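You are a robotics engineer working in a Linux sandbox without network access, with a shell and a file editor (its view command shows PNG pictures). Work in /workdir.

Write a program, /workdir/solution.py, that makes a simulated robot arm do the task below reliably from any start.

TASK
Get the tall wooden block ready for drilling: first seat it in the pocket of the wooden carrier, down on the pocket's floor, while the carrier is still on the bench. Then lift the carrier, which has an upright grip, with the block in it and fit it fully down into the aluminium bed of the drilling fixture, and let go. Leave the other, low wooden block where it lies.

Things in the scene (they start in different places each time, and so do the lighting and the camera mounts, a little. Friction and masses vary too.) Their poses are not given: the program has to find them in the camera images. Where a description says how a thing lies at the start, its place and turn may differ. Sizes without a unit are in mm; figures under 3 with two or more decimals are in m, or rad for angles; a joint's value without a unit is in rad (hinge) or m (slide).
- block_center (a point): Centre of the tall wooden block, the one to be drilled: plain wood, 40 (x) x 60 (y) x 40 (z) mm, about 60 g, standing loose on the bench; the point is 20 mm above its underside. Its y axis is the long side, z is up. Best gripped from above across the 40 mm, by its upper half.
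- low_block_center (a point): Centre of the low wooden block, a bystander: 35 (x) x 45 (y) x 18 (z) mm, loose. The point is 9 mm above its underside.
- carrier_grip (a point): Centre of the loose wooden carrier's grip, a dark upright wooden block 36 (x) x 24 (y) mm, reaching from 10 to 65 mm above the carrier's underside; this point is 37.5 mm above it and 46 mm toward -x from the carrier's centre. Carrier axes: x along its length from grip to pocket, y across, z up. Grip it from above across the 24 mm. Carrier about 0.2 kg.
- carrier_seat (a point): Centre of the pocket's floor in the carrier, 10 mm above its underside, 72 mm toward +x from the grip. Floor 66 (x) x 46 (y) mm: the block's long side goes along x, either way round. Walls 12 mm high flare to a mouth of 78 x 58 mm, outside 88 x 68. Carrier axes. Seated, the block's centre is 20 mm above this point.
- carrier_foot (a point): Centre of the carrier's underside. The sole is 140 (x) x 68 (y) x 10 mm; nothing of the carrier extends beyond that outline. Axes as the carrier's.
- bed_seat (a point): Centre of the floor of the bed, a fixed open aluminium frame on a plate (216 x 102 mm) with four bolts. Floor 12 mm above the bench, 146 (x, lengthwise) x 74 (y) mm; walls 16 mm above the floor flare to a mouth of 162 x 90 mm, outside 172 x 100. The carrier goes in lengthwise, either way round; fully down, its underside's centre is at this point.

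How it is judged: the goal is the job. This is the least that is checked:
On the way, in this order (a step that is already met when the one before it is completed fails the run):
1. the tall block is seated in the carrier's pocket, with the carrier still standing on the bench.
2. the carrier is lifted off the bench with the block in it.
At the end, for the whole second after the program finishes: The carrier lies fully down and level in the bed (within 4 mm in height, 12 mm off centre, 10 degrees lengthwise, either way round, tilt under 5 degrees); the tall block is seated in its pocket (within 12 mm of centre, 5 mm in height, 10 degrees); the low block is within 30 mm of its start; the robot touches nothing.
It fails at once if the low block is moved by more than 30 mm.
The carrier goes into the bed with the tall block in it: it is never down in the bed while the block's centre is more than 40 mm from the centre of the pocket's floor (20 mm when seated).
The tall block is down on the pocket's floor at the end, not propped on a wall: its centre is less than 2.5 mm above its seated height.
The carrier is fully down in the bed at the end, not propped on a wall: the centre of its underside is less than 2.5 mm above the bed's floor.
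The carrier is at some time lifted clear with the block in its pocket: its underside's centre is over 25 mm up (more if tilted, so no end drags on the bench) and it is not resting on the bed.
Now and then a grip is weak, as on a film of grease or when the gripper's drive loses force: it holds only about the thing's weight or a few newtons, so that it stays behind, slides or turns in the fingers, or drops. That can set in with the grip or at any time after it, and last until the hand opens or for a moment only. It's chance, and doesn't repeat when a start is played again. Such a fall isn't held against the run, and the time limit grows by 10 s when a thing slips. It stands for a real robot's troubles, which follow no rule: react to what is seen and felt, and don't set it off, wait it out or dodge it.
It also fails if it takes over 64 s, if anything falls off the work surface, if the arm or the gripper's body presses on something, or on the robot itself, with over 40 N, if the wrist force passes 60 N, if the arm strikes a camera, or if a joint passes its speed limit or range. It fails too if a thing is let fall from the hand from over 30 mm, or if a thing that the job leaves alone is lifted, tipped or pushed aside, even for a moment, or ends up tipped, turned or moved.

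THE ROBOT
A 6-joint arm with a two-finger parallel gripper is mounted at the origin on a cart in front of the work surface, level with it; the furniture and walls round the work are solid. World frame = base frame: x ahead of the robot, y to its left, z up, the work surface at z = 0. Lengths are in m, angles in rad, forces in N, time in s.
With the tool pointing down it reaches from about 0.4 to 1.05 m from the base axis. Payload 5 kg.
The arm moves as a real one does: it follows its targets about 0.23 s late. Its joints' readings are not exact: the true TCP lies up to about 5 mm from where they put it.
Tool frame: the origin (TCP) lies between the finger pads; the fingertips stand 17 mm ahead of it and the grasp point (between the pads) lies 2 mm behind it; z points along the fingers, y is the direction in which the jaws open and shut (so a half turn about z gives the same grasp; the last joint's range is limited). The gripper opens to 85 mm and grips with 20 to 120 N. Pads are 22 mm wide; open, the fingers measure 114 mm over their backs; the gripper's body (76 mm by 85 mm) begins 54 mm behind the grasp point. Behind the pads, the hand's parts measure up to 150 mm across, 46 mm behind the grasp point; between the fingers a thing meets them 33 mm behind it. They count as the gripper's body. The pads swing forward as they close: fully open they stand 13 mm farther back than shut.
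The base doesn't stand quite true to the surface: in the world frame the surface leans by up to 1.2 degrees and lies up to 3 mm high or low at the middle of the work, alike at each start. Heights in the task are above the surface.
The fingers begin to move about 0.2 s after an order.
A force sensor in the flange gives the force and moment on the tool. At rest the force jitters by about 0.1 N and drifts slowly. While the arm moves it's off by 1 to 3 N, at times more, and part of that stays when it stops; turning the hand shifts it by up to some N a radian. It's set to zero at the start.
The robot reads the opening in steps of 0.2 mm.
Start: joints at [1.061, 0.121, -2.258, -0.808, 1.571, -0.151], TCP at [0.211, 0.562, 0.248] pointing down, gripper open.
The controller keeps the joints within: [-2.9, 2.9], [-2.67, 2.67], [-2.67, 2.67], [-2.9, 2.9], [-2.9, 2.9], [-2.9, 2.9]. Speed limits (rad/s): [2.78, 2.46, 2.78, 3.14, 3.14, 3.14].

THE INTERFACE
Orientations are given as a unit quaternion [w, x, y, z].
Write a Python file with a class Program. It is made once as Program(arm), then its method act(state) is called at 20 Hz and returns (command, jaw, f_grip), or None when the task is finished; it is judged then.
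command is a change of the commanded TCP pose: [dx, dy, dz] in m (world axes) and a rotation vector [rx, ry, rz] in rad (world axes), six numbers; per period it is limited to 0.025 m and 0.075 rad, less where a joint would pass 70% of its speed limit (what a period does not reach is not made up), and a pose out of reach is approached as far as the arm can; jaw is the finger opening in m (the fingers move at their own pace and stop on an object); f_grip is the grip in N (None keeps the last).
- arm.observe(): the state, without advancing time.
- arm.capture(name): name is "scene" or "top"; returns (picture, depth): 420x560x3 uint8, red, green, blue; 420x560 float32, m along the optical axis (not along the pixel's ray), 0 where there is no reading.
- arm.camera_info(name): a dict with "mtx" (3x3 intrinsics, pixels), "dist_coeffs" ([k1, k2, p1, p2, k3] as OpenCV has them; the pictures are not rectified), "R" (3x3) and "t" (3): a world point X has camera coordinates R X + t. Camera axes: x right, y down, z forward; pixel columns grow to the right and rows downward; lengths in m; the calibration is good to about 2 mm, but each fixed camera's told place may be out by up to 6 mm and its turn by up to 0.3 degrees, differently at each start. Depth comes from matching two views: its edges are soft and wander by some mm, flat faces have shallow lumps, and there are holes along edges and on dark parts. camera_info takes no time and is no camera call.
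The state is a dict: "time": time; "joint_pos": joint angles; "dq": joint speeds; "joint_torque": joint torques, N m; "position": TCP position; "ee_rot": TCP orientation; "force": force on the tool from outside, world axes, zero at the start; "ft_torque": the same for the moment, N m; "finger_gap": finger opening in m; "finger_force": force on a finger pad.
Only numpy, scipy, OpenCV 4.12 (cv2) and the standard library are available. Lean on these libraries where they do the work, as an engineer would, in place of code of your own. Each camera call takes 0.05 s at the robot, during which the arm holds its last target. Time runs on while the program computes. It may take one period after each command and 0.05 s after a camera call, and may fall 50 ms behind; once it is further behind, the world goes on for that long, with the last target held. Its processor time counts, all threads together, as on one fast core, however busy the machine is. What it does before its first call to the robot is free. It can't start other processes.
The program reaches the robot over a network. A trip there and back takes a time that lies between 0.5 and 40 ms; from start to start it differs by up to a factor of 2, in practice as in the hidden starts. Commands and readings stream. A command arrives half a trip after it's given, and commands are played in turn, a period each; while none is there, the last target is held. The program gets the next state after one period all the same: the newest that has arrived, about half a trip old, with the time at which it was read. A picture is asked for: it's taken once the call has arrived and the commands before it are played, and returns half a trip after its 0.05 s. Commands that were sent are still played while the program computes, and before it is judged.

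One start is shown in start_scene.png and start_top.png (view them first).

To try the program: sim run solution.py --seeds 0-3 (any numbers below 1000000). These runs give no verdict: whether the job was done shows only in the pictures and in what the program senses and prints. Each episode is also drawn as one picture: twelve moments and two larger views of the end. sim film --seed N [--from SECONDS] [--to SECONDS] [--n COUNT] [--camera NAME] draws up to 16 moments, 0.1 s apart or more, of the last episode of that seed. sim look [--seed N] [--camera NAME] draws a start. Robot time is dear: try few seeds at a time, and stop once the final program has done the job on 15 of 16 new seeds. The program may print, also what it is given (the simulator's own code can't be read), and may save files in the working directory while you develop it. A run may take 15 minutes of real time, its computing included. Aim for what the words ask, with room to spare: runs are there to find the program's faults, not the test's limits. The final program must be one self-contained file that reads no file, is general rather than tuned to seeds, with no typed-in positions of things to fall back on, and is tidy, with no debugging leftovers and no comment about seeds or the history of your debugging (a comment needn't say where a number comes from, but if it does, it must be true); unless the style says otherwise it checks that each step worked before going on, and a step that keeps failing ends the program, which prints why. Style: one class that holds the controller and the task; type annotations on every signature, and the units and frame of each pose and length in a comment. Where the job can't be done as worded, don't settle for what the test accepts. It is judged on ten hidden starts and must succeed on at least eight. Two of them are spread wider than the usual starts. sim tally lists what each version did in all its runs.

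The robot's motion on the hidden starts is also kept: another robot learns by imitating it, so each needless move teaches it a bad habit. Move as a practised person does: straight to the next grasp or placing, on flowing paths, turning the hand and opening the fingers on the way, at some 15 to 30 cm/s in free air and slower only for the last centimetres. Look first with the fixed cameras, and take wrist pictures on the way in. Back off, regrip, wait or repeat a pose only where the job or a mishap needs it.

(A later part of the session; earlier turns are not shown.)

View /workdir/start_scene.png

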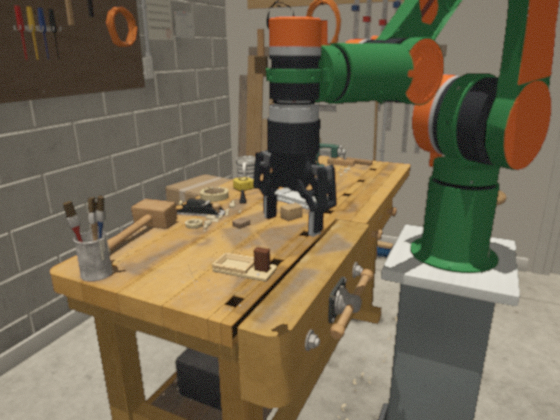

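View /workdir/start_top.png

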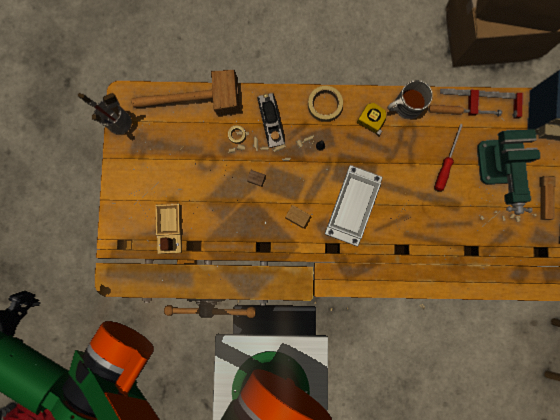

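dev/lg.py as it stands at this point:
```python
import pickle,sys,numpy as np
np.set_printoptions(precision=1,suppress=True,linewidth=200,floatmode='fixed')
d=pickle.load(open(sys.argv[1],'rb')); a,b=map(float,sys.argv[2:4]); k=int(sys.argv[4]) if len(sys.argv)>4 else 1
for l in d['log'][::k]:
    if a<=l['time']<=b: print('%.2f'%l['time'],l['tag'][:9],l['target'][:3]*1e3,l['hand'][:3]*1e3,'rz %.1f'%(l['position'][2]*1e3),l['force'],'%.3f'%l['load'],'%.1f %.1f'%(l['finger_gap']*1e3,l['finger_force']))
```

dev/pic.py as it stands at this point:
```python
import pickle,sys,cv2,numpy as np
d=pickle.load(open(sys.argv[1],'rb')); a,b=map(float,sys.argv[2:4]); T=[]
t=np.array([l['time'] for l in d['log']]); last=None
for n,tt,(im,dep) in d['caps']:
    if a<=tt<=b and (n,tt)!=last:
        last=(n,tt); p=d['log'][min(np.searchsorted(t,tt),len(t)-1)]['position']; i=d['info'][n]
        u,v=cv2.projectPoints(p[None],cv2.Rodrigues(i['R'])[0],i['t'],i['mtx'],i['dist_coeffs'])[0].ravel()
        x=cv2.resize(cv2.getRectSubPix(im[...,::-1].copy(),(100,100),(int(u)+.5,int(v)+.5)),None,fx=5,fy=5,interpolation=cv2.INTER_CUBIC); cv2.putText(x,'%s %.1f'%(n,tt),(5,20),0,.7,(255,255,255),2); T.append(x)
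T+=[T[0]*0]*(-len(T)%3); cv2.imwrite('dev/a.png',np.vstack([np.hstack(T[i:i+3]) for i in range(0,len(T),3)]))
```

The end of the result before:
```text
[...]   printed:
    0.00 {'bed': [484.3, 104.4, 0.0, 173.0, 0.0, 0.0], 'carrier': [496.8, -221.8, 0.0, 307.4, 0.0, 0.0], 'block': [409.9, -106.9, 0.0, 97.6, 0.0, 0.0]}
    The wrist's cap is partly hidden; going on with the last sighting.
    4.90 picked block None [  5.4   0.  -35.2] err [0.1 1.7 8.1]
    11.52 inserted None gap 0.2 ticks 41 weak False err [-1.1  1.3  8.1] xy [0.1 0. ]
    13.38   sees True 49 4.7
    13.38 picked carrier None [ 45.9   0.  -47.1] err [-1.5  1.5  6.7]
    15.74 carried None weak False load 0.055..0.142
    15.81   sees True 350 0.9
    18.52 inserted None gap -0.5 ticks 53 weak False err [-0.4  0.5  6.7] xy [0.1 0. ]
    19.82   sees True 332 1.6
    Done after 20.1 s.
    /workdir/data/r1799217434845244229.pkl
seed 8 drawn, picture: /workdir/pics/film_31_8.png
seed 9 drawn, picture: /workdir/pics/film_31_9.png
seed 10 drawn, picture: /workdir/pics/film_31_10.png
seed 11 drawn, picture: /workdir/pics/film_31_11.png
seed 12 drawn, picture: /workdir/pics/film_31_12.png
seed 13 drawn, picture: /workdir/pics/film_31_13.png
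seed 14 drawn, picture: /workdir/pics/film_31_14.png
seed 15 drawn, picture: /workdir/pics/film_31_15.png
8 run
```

```bash
cd /workdir; python3 dev/lg.py data/r1799217409520627136.pkl 10.4 11.4 ; echo; python3 dev/lg.py data/r1799217409520627136.pkl 14.2 16.4; echo;  python3 dev/lg.py data/r1799217410325626832.pkl 15 21 2
cat > dev/kin2.py <<'E'
import pickle,glob,numpy as np
from scipy.spatial.transform import Rotation as R
L=pickle.load(open('data/r1799217414437886623.pkl','rb'))['log']
q=np.array([l['joint_pos'] for l in L]);p=np.array([l['position'] for l in L]);up=-R.from_quat([l['ee_rot'] for l in L],scalar_first=True).as_matrix()[:,:,2]
w=p+.2145*up; r=np.hypot(w[:,0],w[:,1]); b=np.arctan2(w[:,1],w[:,0])-np.arcsin(.0884/r); lean=np.arctan2(up[:,0]*np.cos(b)+up[:,1]*np.sin(b),up[:,2])
D=np.hypot(np.sqrt(r*r-.0884**2)-.2575*np.cos(lean),w[:,2]+.2575*np.sin(lean)-.349)
D2=np.sqrt(.41564**2+.41328**2+2*.41564*.41328*np.cos(q[:,2])); print(abs(D-D2).max(),abs(b-q[:,0]).max(),lean.min(),lean.max(),q[:,2].min(),D.min())
for f in sorted(glob.glob('data/r*.pkl')):
    L=[l for l in pickle.load(open(f,'rb'))['log'] if l['tag']=='carry carrier'][10:70]; print(f[-12:],*(np.array([l['load'] for l in L])*100).round().astype(int))
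E
python3 dev/kin2.py; python3 dev/pic.py data/r1799217410325626832.pkl 4 11; cp dev/a.png dev/b.png; python3 dev/pic.py data/r1799217414437886623.pkl 27.5 33
```

View /workdir/dev/b.png

View /workdir/dev/a.png

```text
10.43 pick carr [657.4 239.9  48.2] [657.0 239.7  48.4] rz 49.5 [-1.8 -2.4 -0.9] -0.001 33.5 0.0
10.48 pick carr [657.4 239.9  48.2] [657.1 239.8  48.4] rz 49.5 [-2.0 -1.4 -0.8] -0.007 26.0 0.0
10.53 carry car [657.4 239.9  49.0] [657.5 239.9  48.7] rz 49.8 [-7.3 -4.3 12.9] -0.257 22.8 78.8
10.65 carry car [657.4 239.9  49.4] [657.6 239.9  48.7] rz 49.8 [-3.3 -3.2  4.7] -0.359 22.8 78.0
10.70 carry car [657.4 239.9  50.2] [657.6 239.9  48.7] rz 49.8 [-3.4 -3.0  4.8] -0.454 22.8 78.0
10.75 carry car [657.4 239.9  51.8] [657.6 239.9  48.7] rz 49.8 [-2.5 -3.0  7.2] -0.509 22.8 78.4
10.80 carry car [657.4 239.9  54.4] [657.6 239.9  48.7] rz 49.8 [-0.6 -2.8  8.5] -0.221 22.8 78.7
10.85 carry car [657.4 239.9  58.0] [657.5 239.9  48.7] rz 49.8 [ 0.4 -1.9  3.9] -0.033 22.8 78.1
10.90 carry car [657.4 239.9  62.6] [657.3 239.8  48.8] rz 49.9 [-1.7 -2.2 -3.5] 0.078 22.8 78.2
10.95 carry car [657.4 239.9  68.0] [657.2 239.8  49.3] rz 50.4 [-1.9 -2.4 -4.0] 0.161 22.8 78.2
11.00 carry car [657.3 239.8  73.8] [657.2 239.8  50.7] rz 51.8 [-1.5 -2.2 -4.6] 0.183 22.8 78.2
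11.05 carry car [657.1 239.1  79.6] [657.2 239.8  53.0] rz 54.1 [-1.6 -2.2 -4.7] 0.115 22.8 78.2
11.10 carry car [656.5 237.4  85.0] [657.1 239.8  56.3] rz 57.4 [-1.8 -2.0 -4.0] 0.113 22.8 78.2
11.15 carry car [655.3 234.2  89.6] [657.0 239.8  60.5] rz 61.6 [-2.5 -2.1 -4.6] 0.119 22.8 78.2
11.20 carry car [653.4 229.0  93.2] [657.1 239.7  65.7] rz 66.8 [-1.1 -2.8 -4.3] 0.121 22.8 78.2
11.25 carry car [650.7 221.8  95.8] [657.1 239.6  71.6] rz 72.7 [-1.0 -2.3 -4.3] 0.121 22.8 78.2
11.30 carry car [647.4 212.7  97.4] [657.1 239.1  77.7] rz 78.8 [-1.8 -1.8 -3.6] 0.113 22.8 78.3
11.35 carry car [643.5 202.0  98.3] [656.9 237.5  83.6] rz 84.7 [-1.6 -1.1 -4.4] 0.100 22.8 78.3
11.40 carry car [639.1 190.3  98.6] [656.2 234.3  88.6] rz 89.8 [-0.9 -1.7 -3.2] 0.086 22.8 78.3

14.22 insert ca [ 516.4 -143.2   72.7] [ 516.4 -143.1   75.7] rz 80.3 [-1.8 -2.3 -3.8] 0.104 22.8 79.1
14.28 insert ca [ 516.4 -143.2   72.2] [ 516.4 -143.2   75.2] rz 79.9 [-1.8 -2.3 -3.8] 0.106 22.8 79.1
14.32 insert ca [ 516.4 -143.2   71.7] [ 516.5 -143.2   74.8] rz 79.4 [-1.3 -2.4 -4.4] 0.105 22.8 79.1
14.38 insert ca [ 516.4 -143.2   71.2] [ 516.5 -143.2   74.2] rz 78.9 [-1.3 -2.4 -4.3] 0.106 22.8 79.1
14.43 insert ca [ 516.4 -143.2   70.7] [ 516.5 -143.2   73.7] rz 78.4 [-1.5 -3.0 -4.0] 0.106 22.8 79.1
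14.47 insert ca [ 516.4 -143.2   70.2] [ 516.4 -143.2   73.2] rz 77.9 [-1.7 -3.0 -4.3] 0.106 22.8 79.1
14.53 insert ca [ 516.4 -143.2   69.7] [ 516.4 -143.2   72.7] rz 77.4 [-1.6 -3.1 -3.8] 0.104 22.8 79.1
14.57 insert ca [ 516.4 -143.2   69.2] [ 516.4 -143.2   72.1] rz 76.8 [-1.6 -2.4 -3.8] 0.104 22.8 79.1
14.62 insert ca [ 516.4 -143.2   68.7] [ 516.4 -143.2   71.6] rz 76.3 [-1.6 -2.7 -3.8] 0.104 22.8 79.1
14.68 insert ca [ 516.4 -143.2   68.2] [ 516.4 -143.2   71.1] rz 75.8 [-2.0 -3.0 -3.5] 0.101 22.8 79.1
14.72 insert ca [ 516.4 -143.2   67.7] [ 516.4 -143.2   70.6] rz 75.3 [-2.0 -2.7 -3.6] 0.099 22.8 79.1
14.78 insert ca [ 516.4 -143.2   67.2] [ 516.4 -143.2   70.2] rz 74.9 [-1.6 -2.3 -3.1] 0.095 22.8 79.1
14.82 insert ca [ 516.4 -143.2   66.7] [ 516.4 -143.2   69.7] rz 74.4 [-2.5 -2.6 -3.5] 0.097 22.8 79.1
14.88 insert ca [ 516.4 -143.2   69.5] [ 516.5 -143.2   69.2] rz 73.9 [-2.1 -2.0 -0.3] 0.064 22.8 79.4
14.93 insert ca [ 516.4 -143.2   69.5] [ 516.6 -143.2   68.8] rz 73.5 [-0.9 -1.6  1.8] 0.003 22.8 79.7
14.97 insert ca [ 516.4 -143.2   69.5] [ 516.7 -143.3   68.4] rz 73.1 [-0.1 -1.9  4.2] -0.088 22.8 80.0
15.03 insert ca [ 516.4 -143.2   69.5] [ 516.6 -143.3   68.2] rz 72.9 [-0.2 -2.2  4.7] -0.233 22.8 80.2
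15.07 insert ca [ 516.4 -143.2   69.5] [ 516.6 -143.3   68.2] rz 72.9 [-2.5 -1.9  3.8] -0.414 22.8 80.1
15.12 insert ca [ 516.4 -143.2   69.5] [ 516.6 -143.3   68.4] rz 73.1 [-3.5 -2.9  2.1] -0.590 22.8 80.0
15.18 insert ca [ 516.4 -143.2   69.5] [ 516.7 -143.3   68.7] rz 73.4 [-2.5 -2.3  0.8] -0.667 22.8 79.8
15.22 insert ca [ 516.4 -143.2   69.4] [ 516.9 -143.4   69.2] rz 73.9 [-2.7 -2.4 -1.0] -0.610 22.8 79.3
15.28 insert ca [ 516.4 -143.2   69.3] [ 517.1 -143.5   69.7] rz 74.4 [-1.8 -2.2 -3.1] -0.405 22.8 79.1
15.32 insert ca [ 516.4 -143.2   69.0] [ 517.2 -143.6   70.0] rz 74.7 [-2.4 -2.4 -3.1] -0.195 23.5 37.5
15.38 insert ca [ 516.4 -143.2   68.8] [ 517.3 -143.6   70.2] rz 74.9 [-2.0 -2.2 -2.1] -0.038 23.7 23.1
15.43 insert ca [ 516.4 -143.2   68.5] [ 517.3 -143.6   70.2] rz 74.9 [-1.8 -2.0 -2.2] 0.035 23.7 21.1
15.47 insert ca [ 516.4 -143.2   68.3] [ 517.3 -143.6   70.2] rz 74.9 [-2.6 -2.3 -3.5] -0.010 23.7 20.9
15.53 insert ca [ 516.4 -143.2   68.0] [ 517.2 -143.6   70.1] rz 74.8 [-1.4 -2.6 -2.0] -0.002 23.7 20.9
15.57 insert ca [ 516.4 -143.2   67.8] [ 517.1 -143.5   69.9] rz 74.7 [-1.1 -2.4 -1.8] -0.018 23.7 21.0
15.62 insert ca [ 516.4 -143.2   67.5] [ 517.0 -143.4   69.7] rz 74.5 [-0.7 -2.5 -0.9] -0.041 23.7 21.1
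15.68 insert ca [ 516.4 -143.2   67.3] [ 516.9 -143.4   69.5] rz 74.2 [-0.5 -1.8  0.2] -0.033 23.7 21.2
15.72 insert ca [ 516.4 -143.2   67.0] [ 516.8 -143.4   69.1] rz 73.8 [-0.5 -2.3  1.1] -0.077 23.7 21.3
15.78 insert ca [ 516.4 -143.2   66.8] [ 516.6 -143.3   68.7] rz 73.4 [-0.8 -1.9  1.1] -0.116 23.7 21.3
15.82 insert ca [ 516.4 -143.2   66.6] [ 516.5 -143.2   68.2] rz 72.9 [-0.2 -1.8  2.1] -0.146 23.7 21.4
15.88 insert ca [ 516.4 -143.2   66.3] [ 516.3 -143.1   67.8] rz 72.5 [ 0.1 -2.0  1.5] -0.161 23.7 21.3
15.93 insert ca [ 516.4 -143.2   66.1] [ 516.2 -143.0   67.4] rz 72.1 [-0.2 -1.8  1.3] -0.162 23.7 21.4
15.97 insert ca [ 516.4 -143.2   65.8] [ 516.1 -143.0   67.1] rz 71.8 [ 0.2 -1.7  1.4] -0.150 23.7 21.4
16.02 insert ca [ 516.4 -143.2   65.6] [ 516.0 -143.0   66.9] rz 71.6 [-0.3 -2.3  2.2] -0.133 23.7 21.4
16.07 release [ 516.4 -143.2   67.1] [ 516.1 -143.0   66.8] rz 71.5 [-3.4 -3.7 11.6] -0.248 23.7 22.7
16.12 release [ 516.4 -143.2   67.1] [ 516.1 -143.1   66.8] rz 71.5 [-8.0  0.1 19.4] -0.525 23.7 23.9
16.18 release [ 516.4 -143.2   67.1] [ 516.2 -143.1   66.7] rz 71.4 [-9.5  0.0 24.8] -0.871 23.7 24.6
16.23 release [ 516.4 -143.2   67.1] [ 516.2 -143.1   66.7] rz 71.4 [-9.4 -0.1 24.8] -1.210 23.7 24.6
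16.27 release [ 516.4 -143.2   67.1] [ 516.2 -143.1   66.7] rz 71.4 [-9.2 -0.2 23.7] -1.403 23.7 24.5
16.32 look [ 516.4 -143.2   67.2] [ 516.1 -143.0   66.6] rz 71.3 [-2.1 -2.1 -0.3] 0.000 27.2 0.0
16.38 look [ 516.4 -143.2   67.5] [ 515.8 -142.9   66.2] rz 70.9 [-2.0 -2.5 -0.6] 0.000 34.5 0.0

15.09 insert ca [577.0 328.5  74.6] [576.8 328.4  77.3] rz 76.0 [-1.7  7.7 -2.5] 0.095 23.2 77.3
15.19 insert ca [577.0 328.5  73.6] [576.8 328.4  76.2] rz 74.9 [-2.4  7.9 -2.1] 0.102 23.2 77.3
15.29 insert ca [577.0 328.5  72.6] [577.0 328.5  75.5] rz 74.2 [-2.0  7.9 -1.5] 0.113 23.2 77.3
15.39 insert ca [577.0 328.5  71.6] [577.0 328.5  74.6] rz 73.3 [-2.6  7.9 -2.5] 0.110 23.2 77.3
15.49 insert ca [577.0 328.5  70.7] [577.0 328.5  73.6] rz 72.4 [-2.0  7.8 -2.3] 0.106 23.2 77.3
15.59 insert ca [577.0 328.5  69.7] [577.0 328.5  72.6] rz 71.3 [-2.5  8.3 -2.7] 0.103 23.2 77.3
15.69 insert ca [577.0 328.5  68.7] [577.0 328.6  71.6] rz 70.3 [-2.0  7.5 -3.2] 0.100 23.2 77.3
15.79 insert ca [577.0 328.5  67.7] [577.0 328.6  70.7] rz 69.4 [-2.0  7.7 -2.2] 0.101 23.2 77.3
15.89 insert ca [577.0 328.5  66.8] [577.0 328.6  69.7] rz 68.4 [-1.7  8.0 -1.7] 0.100 23.2 77.1
15.99 insert ca [577.0 328.5  65.8] [577.0 328.5  68.8] rz 67.5 [-1.8  7.1 -1.7] 0.063 23.2 76.9
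16.09 insert ca [577.0 328.5  64.8] [577.1 328.5  67.8] rz 66.5 [-2.5  5.5 -0.5] 0.007 23.2 76.7
16.19 insert ca [577.0 328.5  67.7] [577.1 328.5  66.9] rz 65.6 [-4.2  4.5  1.2] 0.014 23.2 76.5
16.29 insert ca [573.9 326.0  67.7] [577.0 328.5  66.2] rz 64.9 [-4.8  5.0  3.2] 0.105 23.2 76.5
16.39 insert ca [573.9 326.0  67.7] [577.1 328.5  66.7] rz 65.4 [-3.7  4.7  0.8] 0.064 23.2 76.5
16.49 insert ca [573.9 326.0  67.7] [576.4 328.1  67.5] rz 66.2 [-1.9  7.1 -1.6] -0.071 23.2 78.5
16.59 insert ca [573.9 326.0  67.4] [574.8 327.1  67.8] rz 66.5 [-1.9  8.3 -2.0] -0.035 23.2 79.6
16.69 insert ca [573.9 326.0  66.9] [574.0 326.5  67.9] rz 66.6 [-1.6  8.2 -2.5] 0.085 23.2 79.6
16.79 insert ca [573.9 326.0  66.4] [574.2 326.3  68.1] rz 66.8 [-2.2  8.0 -2.4] 0.099 23.2 79.6
16.89 insert ca [573.9 326.0  66.0] [574.4 326.3  68.3] rz 67.0 [-2.1  8.1 -2.5] 0.104 23.2 79.6
16.99 insert ca [573.9 326.0  65.5] [574.4 326.2  67.9] rz 66.6 [-1.8  7.8 -2.7] 0.101 23.2 79.6
17.09 insert ca [573.9 326.0  65.0] [574.1 326.1  67.0] rz 65.7 [-2.0  8.6 -2.1] 0.102 23.2 79.6
17.19 insert ca [573.9 326.0  64.5] [573.9 326.0  66.0] rz 64.7 [-2.4  8.6 -2.1] 0.104 23.2 79.6
17.29 insert ca [573.9 326.0  64.0] [573.7 326.0  65.3] rz 64.1 [-1.5  8.8 -1.0] 0.097 23.2 79.4
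17.39 insert ca [573.9 326.0  65.4] [573.7 326.0  65.0] rz 63.7 [-1.7  9.7  0.6] 0.081 23.2 78.9
17.49 insert ca [574.9 329.2  65.4] [573.6 326.0  64.7] rz 63.4 [-0.9 10.8  1.7] 0.040 23.2 78.7
17.59 insert ca [574.9 329.2  65.4] [573.6 326.0  64.7] rz 63.4 [-1.4 10.9  2.3] -0.002 23.2 78.7
17.69 insert ca [574.9 329.2  65.4] [573.8 326.5  64.6] rz 63.3 [-3.4  5.3 -1.0] 0.081 23.2 77.6
17.79 insert ca [574.9 329.2  65.2] [574.6 327.5  65.2] rz 63.9 [-3.9  3.6 -0.5] 0.124 23.2 76.5
17.89 insert ca [574.9 329.2  64.7] [575.0 328.3  65.6] rz 64.3 [-3.8  2.0 -0.5] 0.091 23.2 76.4
17.99 insert ca [574.9 329.2  66.0] [575.1 328.5  65.7] rz 64.3 [-3.8  1.1  0.3] 0.090 23.2 76.4
18.09 insert ca [574.3 327.5  66.0] [575.0 328.5  65.3] rz 64.0 [-4.2  1.5  1.7] 0.098 23.2 76.4
18.19 insert ca [573.7 325.8  66.0] [575.0 328.5  65.3] rz 64.0 [-4.5  1.6  1.3] 0.073 23.2 76.5
18.29 insert ca [573.7 325.8  66.0] [575.0 328.5  65.4] rz 64.1 [-2.5  2.6  0.5] -0.008 23.2 76.7
18.39 insert ca [573.7 325.8  65.9] [574.9 327.8  65.8] rz 64.5 [-1.3  5.0 -1.1] -0.203 23.2 78.6
18.49 insert ca [573.7 325.8  65.5] [574.2 326.9  65.9] rz 64.6 [-1.8  6.8 -1.6] -0.215 23.2 80.2
18.59 insert ca [573.7 325.8  65.0] [573.7 326.4  65.9] rz 64.6 [-1.8  7.4 -2.5] -0.025 23.2 80.8
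18.69 insert ca [573.7 325.8  64.5] [573.8 326.2  66.0] rz 64.7 [-1.5  7.8 -3.1] 0.070 23.2 80.9
18.79 insert ca [573.7 325.8  64.0] [574.1 326.2  66.2] rz 65.0 [-2.1  7.9 -3.1] 0.096 23.2 80.9
18.89 insert ca [573.7 325.8  63.5] [574.1 326.1  66.0] rz 64.7 [-2.0  8.6 -2.6] 0.100 23.2 80.9
18.99 insert ca [573.7 325.8  65.4] [573.9 326.0  65.1] rz 63.9 [-1.6  9.5 -0.1] 0.086 23.2 80.5
19.09 insert ca [574.1 327.4  65.4] [573.8 326.1  64.4] rz 63.1 [-0.8 12.4  4.2] 0.001 23.2 79.6
19.19 insert ca [574.6 329.0  65.4] [573.7 326.1  64.3] rz 63.0 [ 0.3 13.4  3.5] -0.148 23.2 79.3
19.29 insert ca [574.6 329.0  65.4] [573.5 326.1  64.2] rz 62.9 [ 0.3 11.8  4.2] -0.366 23.2 79.2
19.39 insert ca [574.6 329.0  65.4] [573.5 326.6  64.1] rz 62.8 [-3.8  5.0  1.4] -0.225 23.2 78.3
19.49 insert ca [574.6 329.0  65.4] [573.8 327.2  64.2] rz 62.9 [-4.0  3.3  0.2] 0.080 23.2 77.1
19.59 insert ca [574.6 329.0  65.4] [574.1 327.7  64.5] rz 63.2 [-3.9  2.1  0.4] 0.106 23.2 76.5
19.69 insert ca [574.6 329.0  65.2] [574.1 327.8  64.5] rz 63.2 [-4.0  2.2  0.6] 0.080 23.2 76.4
19.79 insert ca [574.6 329.0  64.7] [574.1 327.8  64.5] rz 63.2 [-4.2  1.8  0.7] 0.044 23.2 76.4
19.89 insert ca [574.6 329.0  64.2] [574.1 327.9  64.5] rz 63.2 [-5.2  1.9  0.9] 0.082 23.2 76.4
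19.99 insert ca [574.6 329.0  63.7] [574.2 327.9  64.6] rz 63.3 [-4.7  2.3  0.7] 0.120 23.2 76.4
20.09 insert ca [574.6 329.0  63.3] [574.3 327.9  64.6] rz 63.3 [-5.3  1.7  1.5] 0.130 23.2 76.3
20.19 insert ca [574.6 329.0  62.8] [574.4 328.0  64.4] rz 63.1 [-5.4  1.3  2.5] 0.156 23.2 76.3
20.29 insert ca [574.6 329.0  62.3] [574.5 328.0  63.9] rz 62.6 [-5.0  1.4  3.8] 0.077 23.2 76.3
20.39 insert ca [574.6 329.0  61.8] [574.6 328.0  63.5] rz 62.2 [-5.4 -0.1  4.3] -0.047 23.2 76.1
20.49 insert ca [574.6 329.0  61.3] [574.6 328.0  63.1] rz 61.8 [-5.9 -0.2  5.1] -0.121 23.2 75.8
20.59 insert ca [574.6 329.0  60.8] [574.4 328.2  62.4] rz 61.1 [-4.3  6.7 -0.6] 0.072 23.0 70.2
20.69 insert ca [574.6 329.0  60.4] [574.4 328.6  61.9] rz 60.6 [-7.1  6.8  1.6] 0.413 23.0 69.5
20.79 release [574.6 329.0  60.4] [574.3 328.9  61.4] rz 60.0 [-11.2   5.7   5.1] 0.787 23.0 69.1
20.89 release [574.6 329.0  60.4] [574.3 329.0  60.9] rz 59.6 [-2.9  8.3  1.3] 0.784 23.0 65.9
20.99 release [574.6 329.0  60.4] [574.3 329.0  60.6] rz 59.2 [-2.9  7.9 -2.0] 0.318 23.0 65.6
0.0004133455754438964 0.004542875072488267 -0.16203765249686092 0.003985377934847099 -2.6654356928892597 0.19589218601514646
96722641.pkl 10 10 12 12 11 9 8 7 6 5 7 10 11 12 12 11 11 11 12 11 11 11 11 11 11 11 11 10 11 11 11 11 11 12 12 11 11 10 11 10 10 10 10 10 10 10 11 11 10 10 10 10 10 10 10 11 10 9 10 12
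20627136.pkl 11 12 12 12 11 10 9 8 7 6 8 9 10 11 11 11 12 11 11 11 10 10 11 11 11 11 11 10 10 10 10 10 9 10 10 11 11 11 11 8 8 8 6 10 12
25626832.pkl 5 5 5 6 6 6 6 6 6 7 8 9 9 11 9 6 6 8 10 11 11 11 10 10 11 11 11 11 10 10 10 11 10 10 10 10 10 9 10 10 10 10 10 10 10 10 10 10 10 9 9 9 9 9 10 11 10 9 10 10
37886623.pkl 9 8 9 10 10 9 8 8 8 8 9 9 9 10 10 11 11 11 11 11 12 11 11 11 11 12 12 12 13 12 12 11 10 9 9 9 10 11 10 10 10 10 11 10 8 8 9 10 11 11 11 11 11 12 12 2 4 5 0 -12
04190897.pkl 10 9 10 10 10 12 12 12 13 13 12 10 9 9 9 9 9 9 10 8 7 7 7 9 10 9 9 9 9 10 9 9 9 7 8 9 7 8 8 8 9 10 10
45205442.pkl 9 9 9 9 9 7 10 7 9 13 12 11 10 11 12 13 13 13 12 12 12 12 12 12 11 12 12 11 11 11 11 11 11 11 11 11 11 12 12 13 12 11 10 10 10
20881536.pkl 8 9 9 10 10 10 11 10 10 10 10 10 8 8 9 11 11 11 10 9 9 9 8 9 10 10 12 11 11 10 10 11 11 11 10 7 10 12 15 11 12 18 15 14 17 14 11 10 7 9 14 14 12 10
45244229.pkl 13 13 12 12 12 12 13 13 13 14 14 13 10 10 8 7 8 8 10 9 10 10 9 9 7 7 6 5 6 6 6 6 6 7 7 8
```

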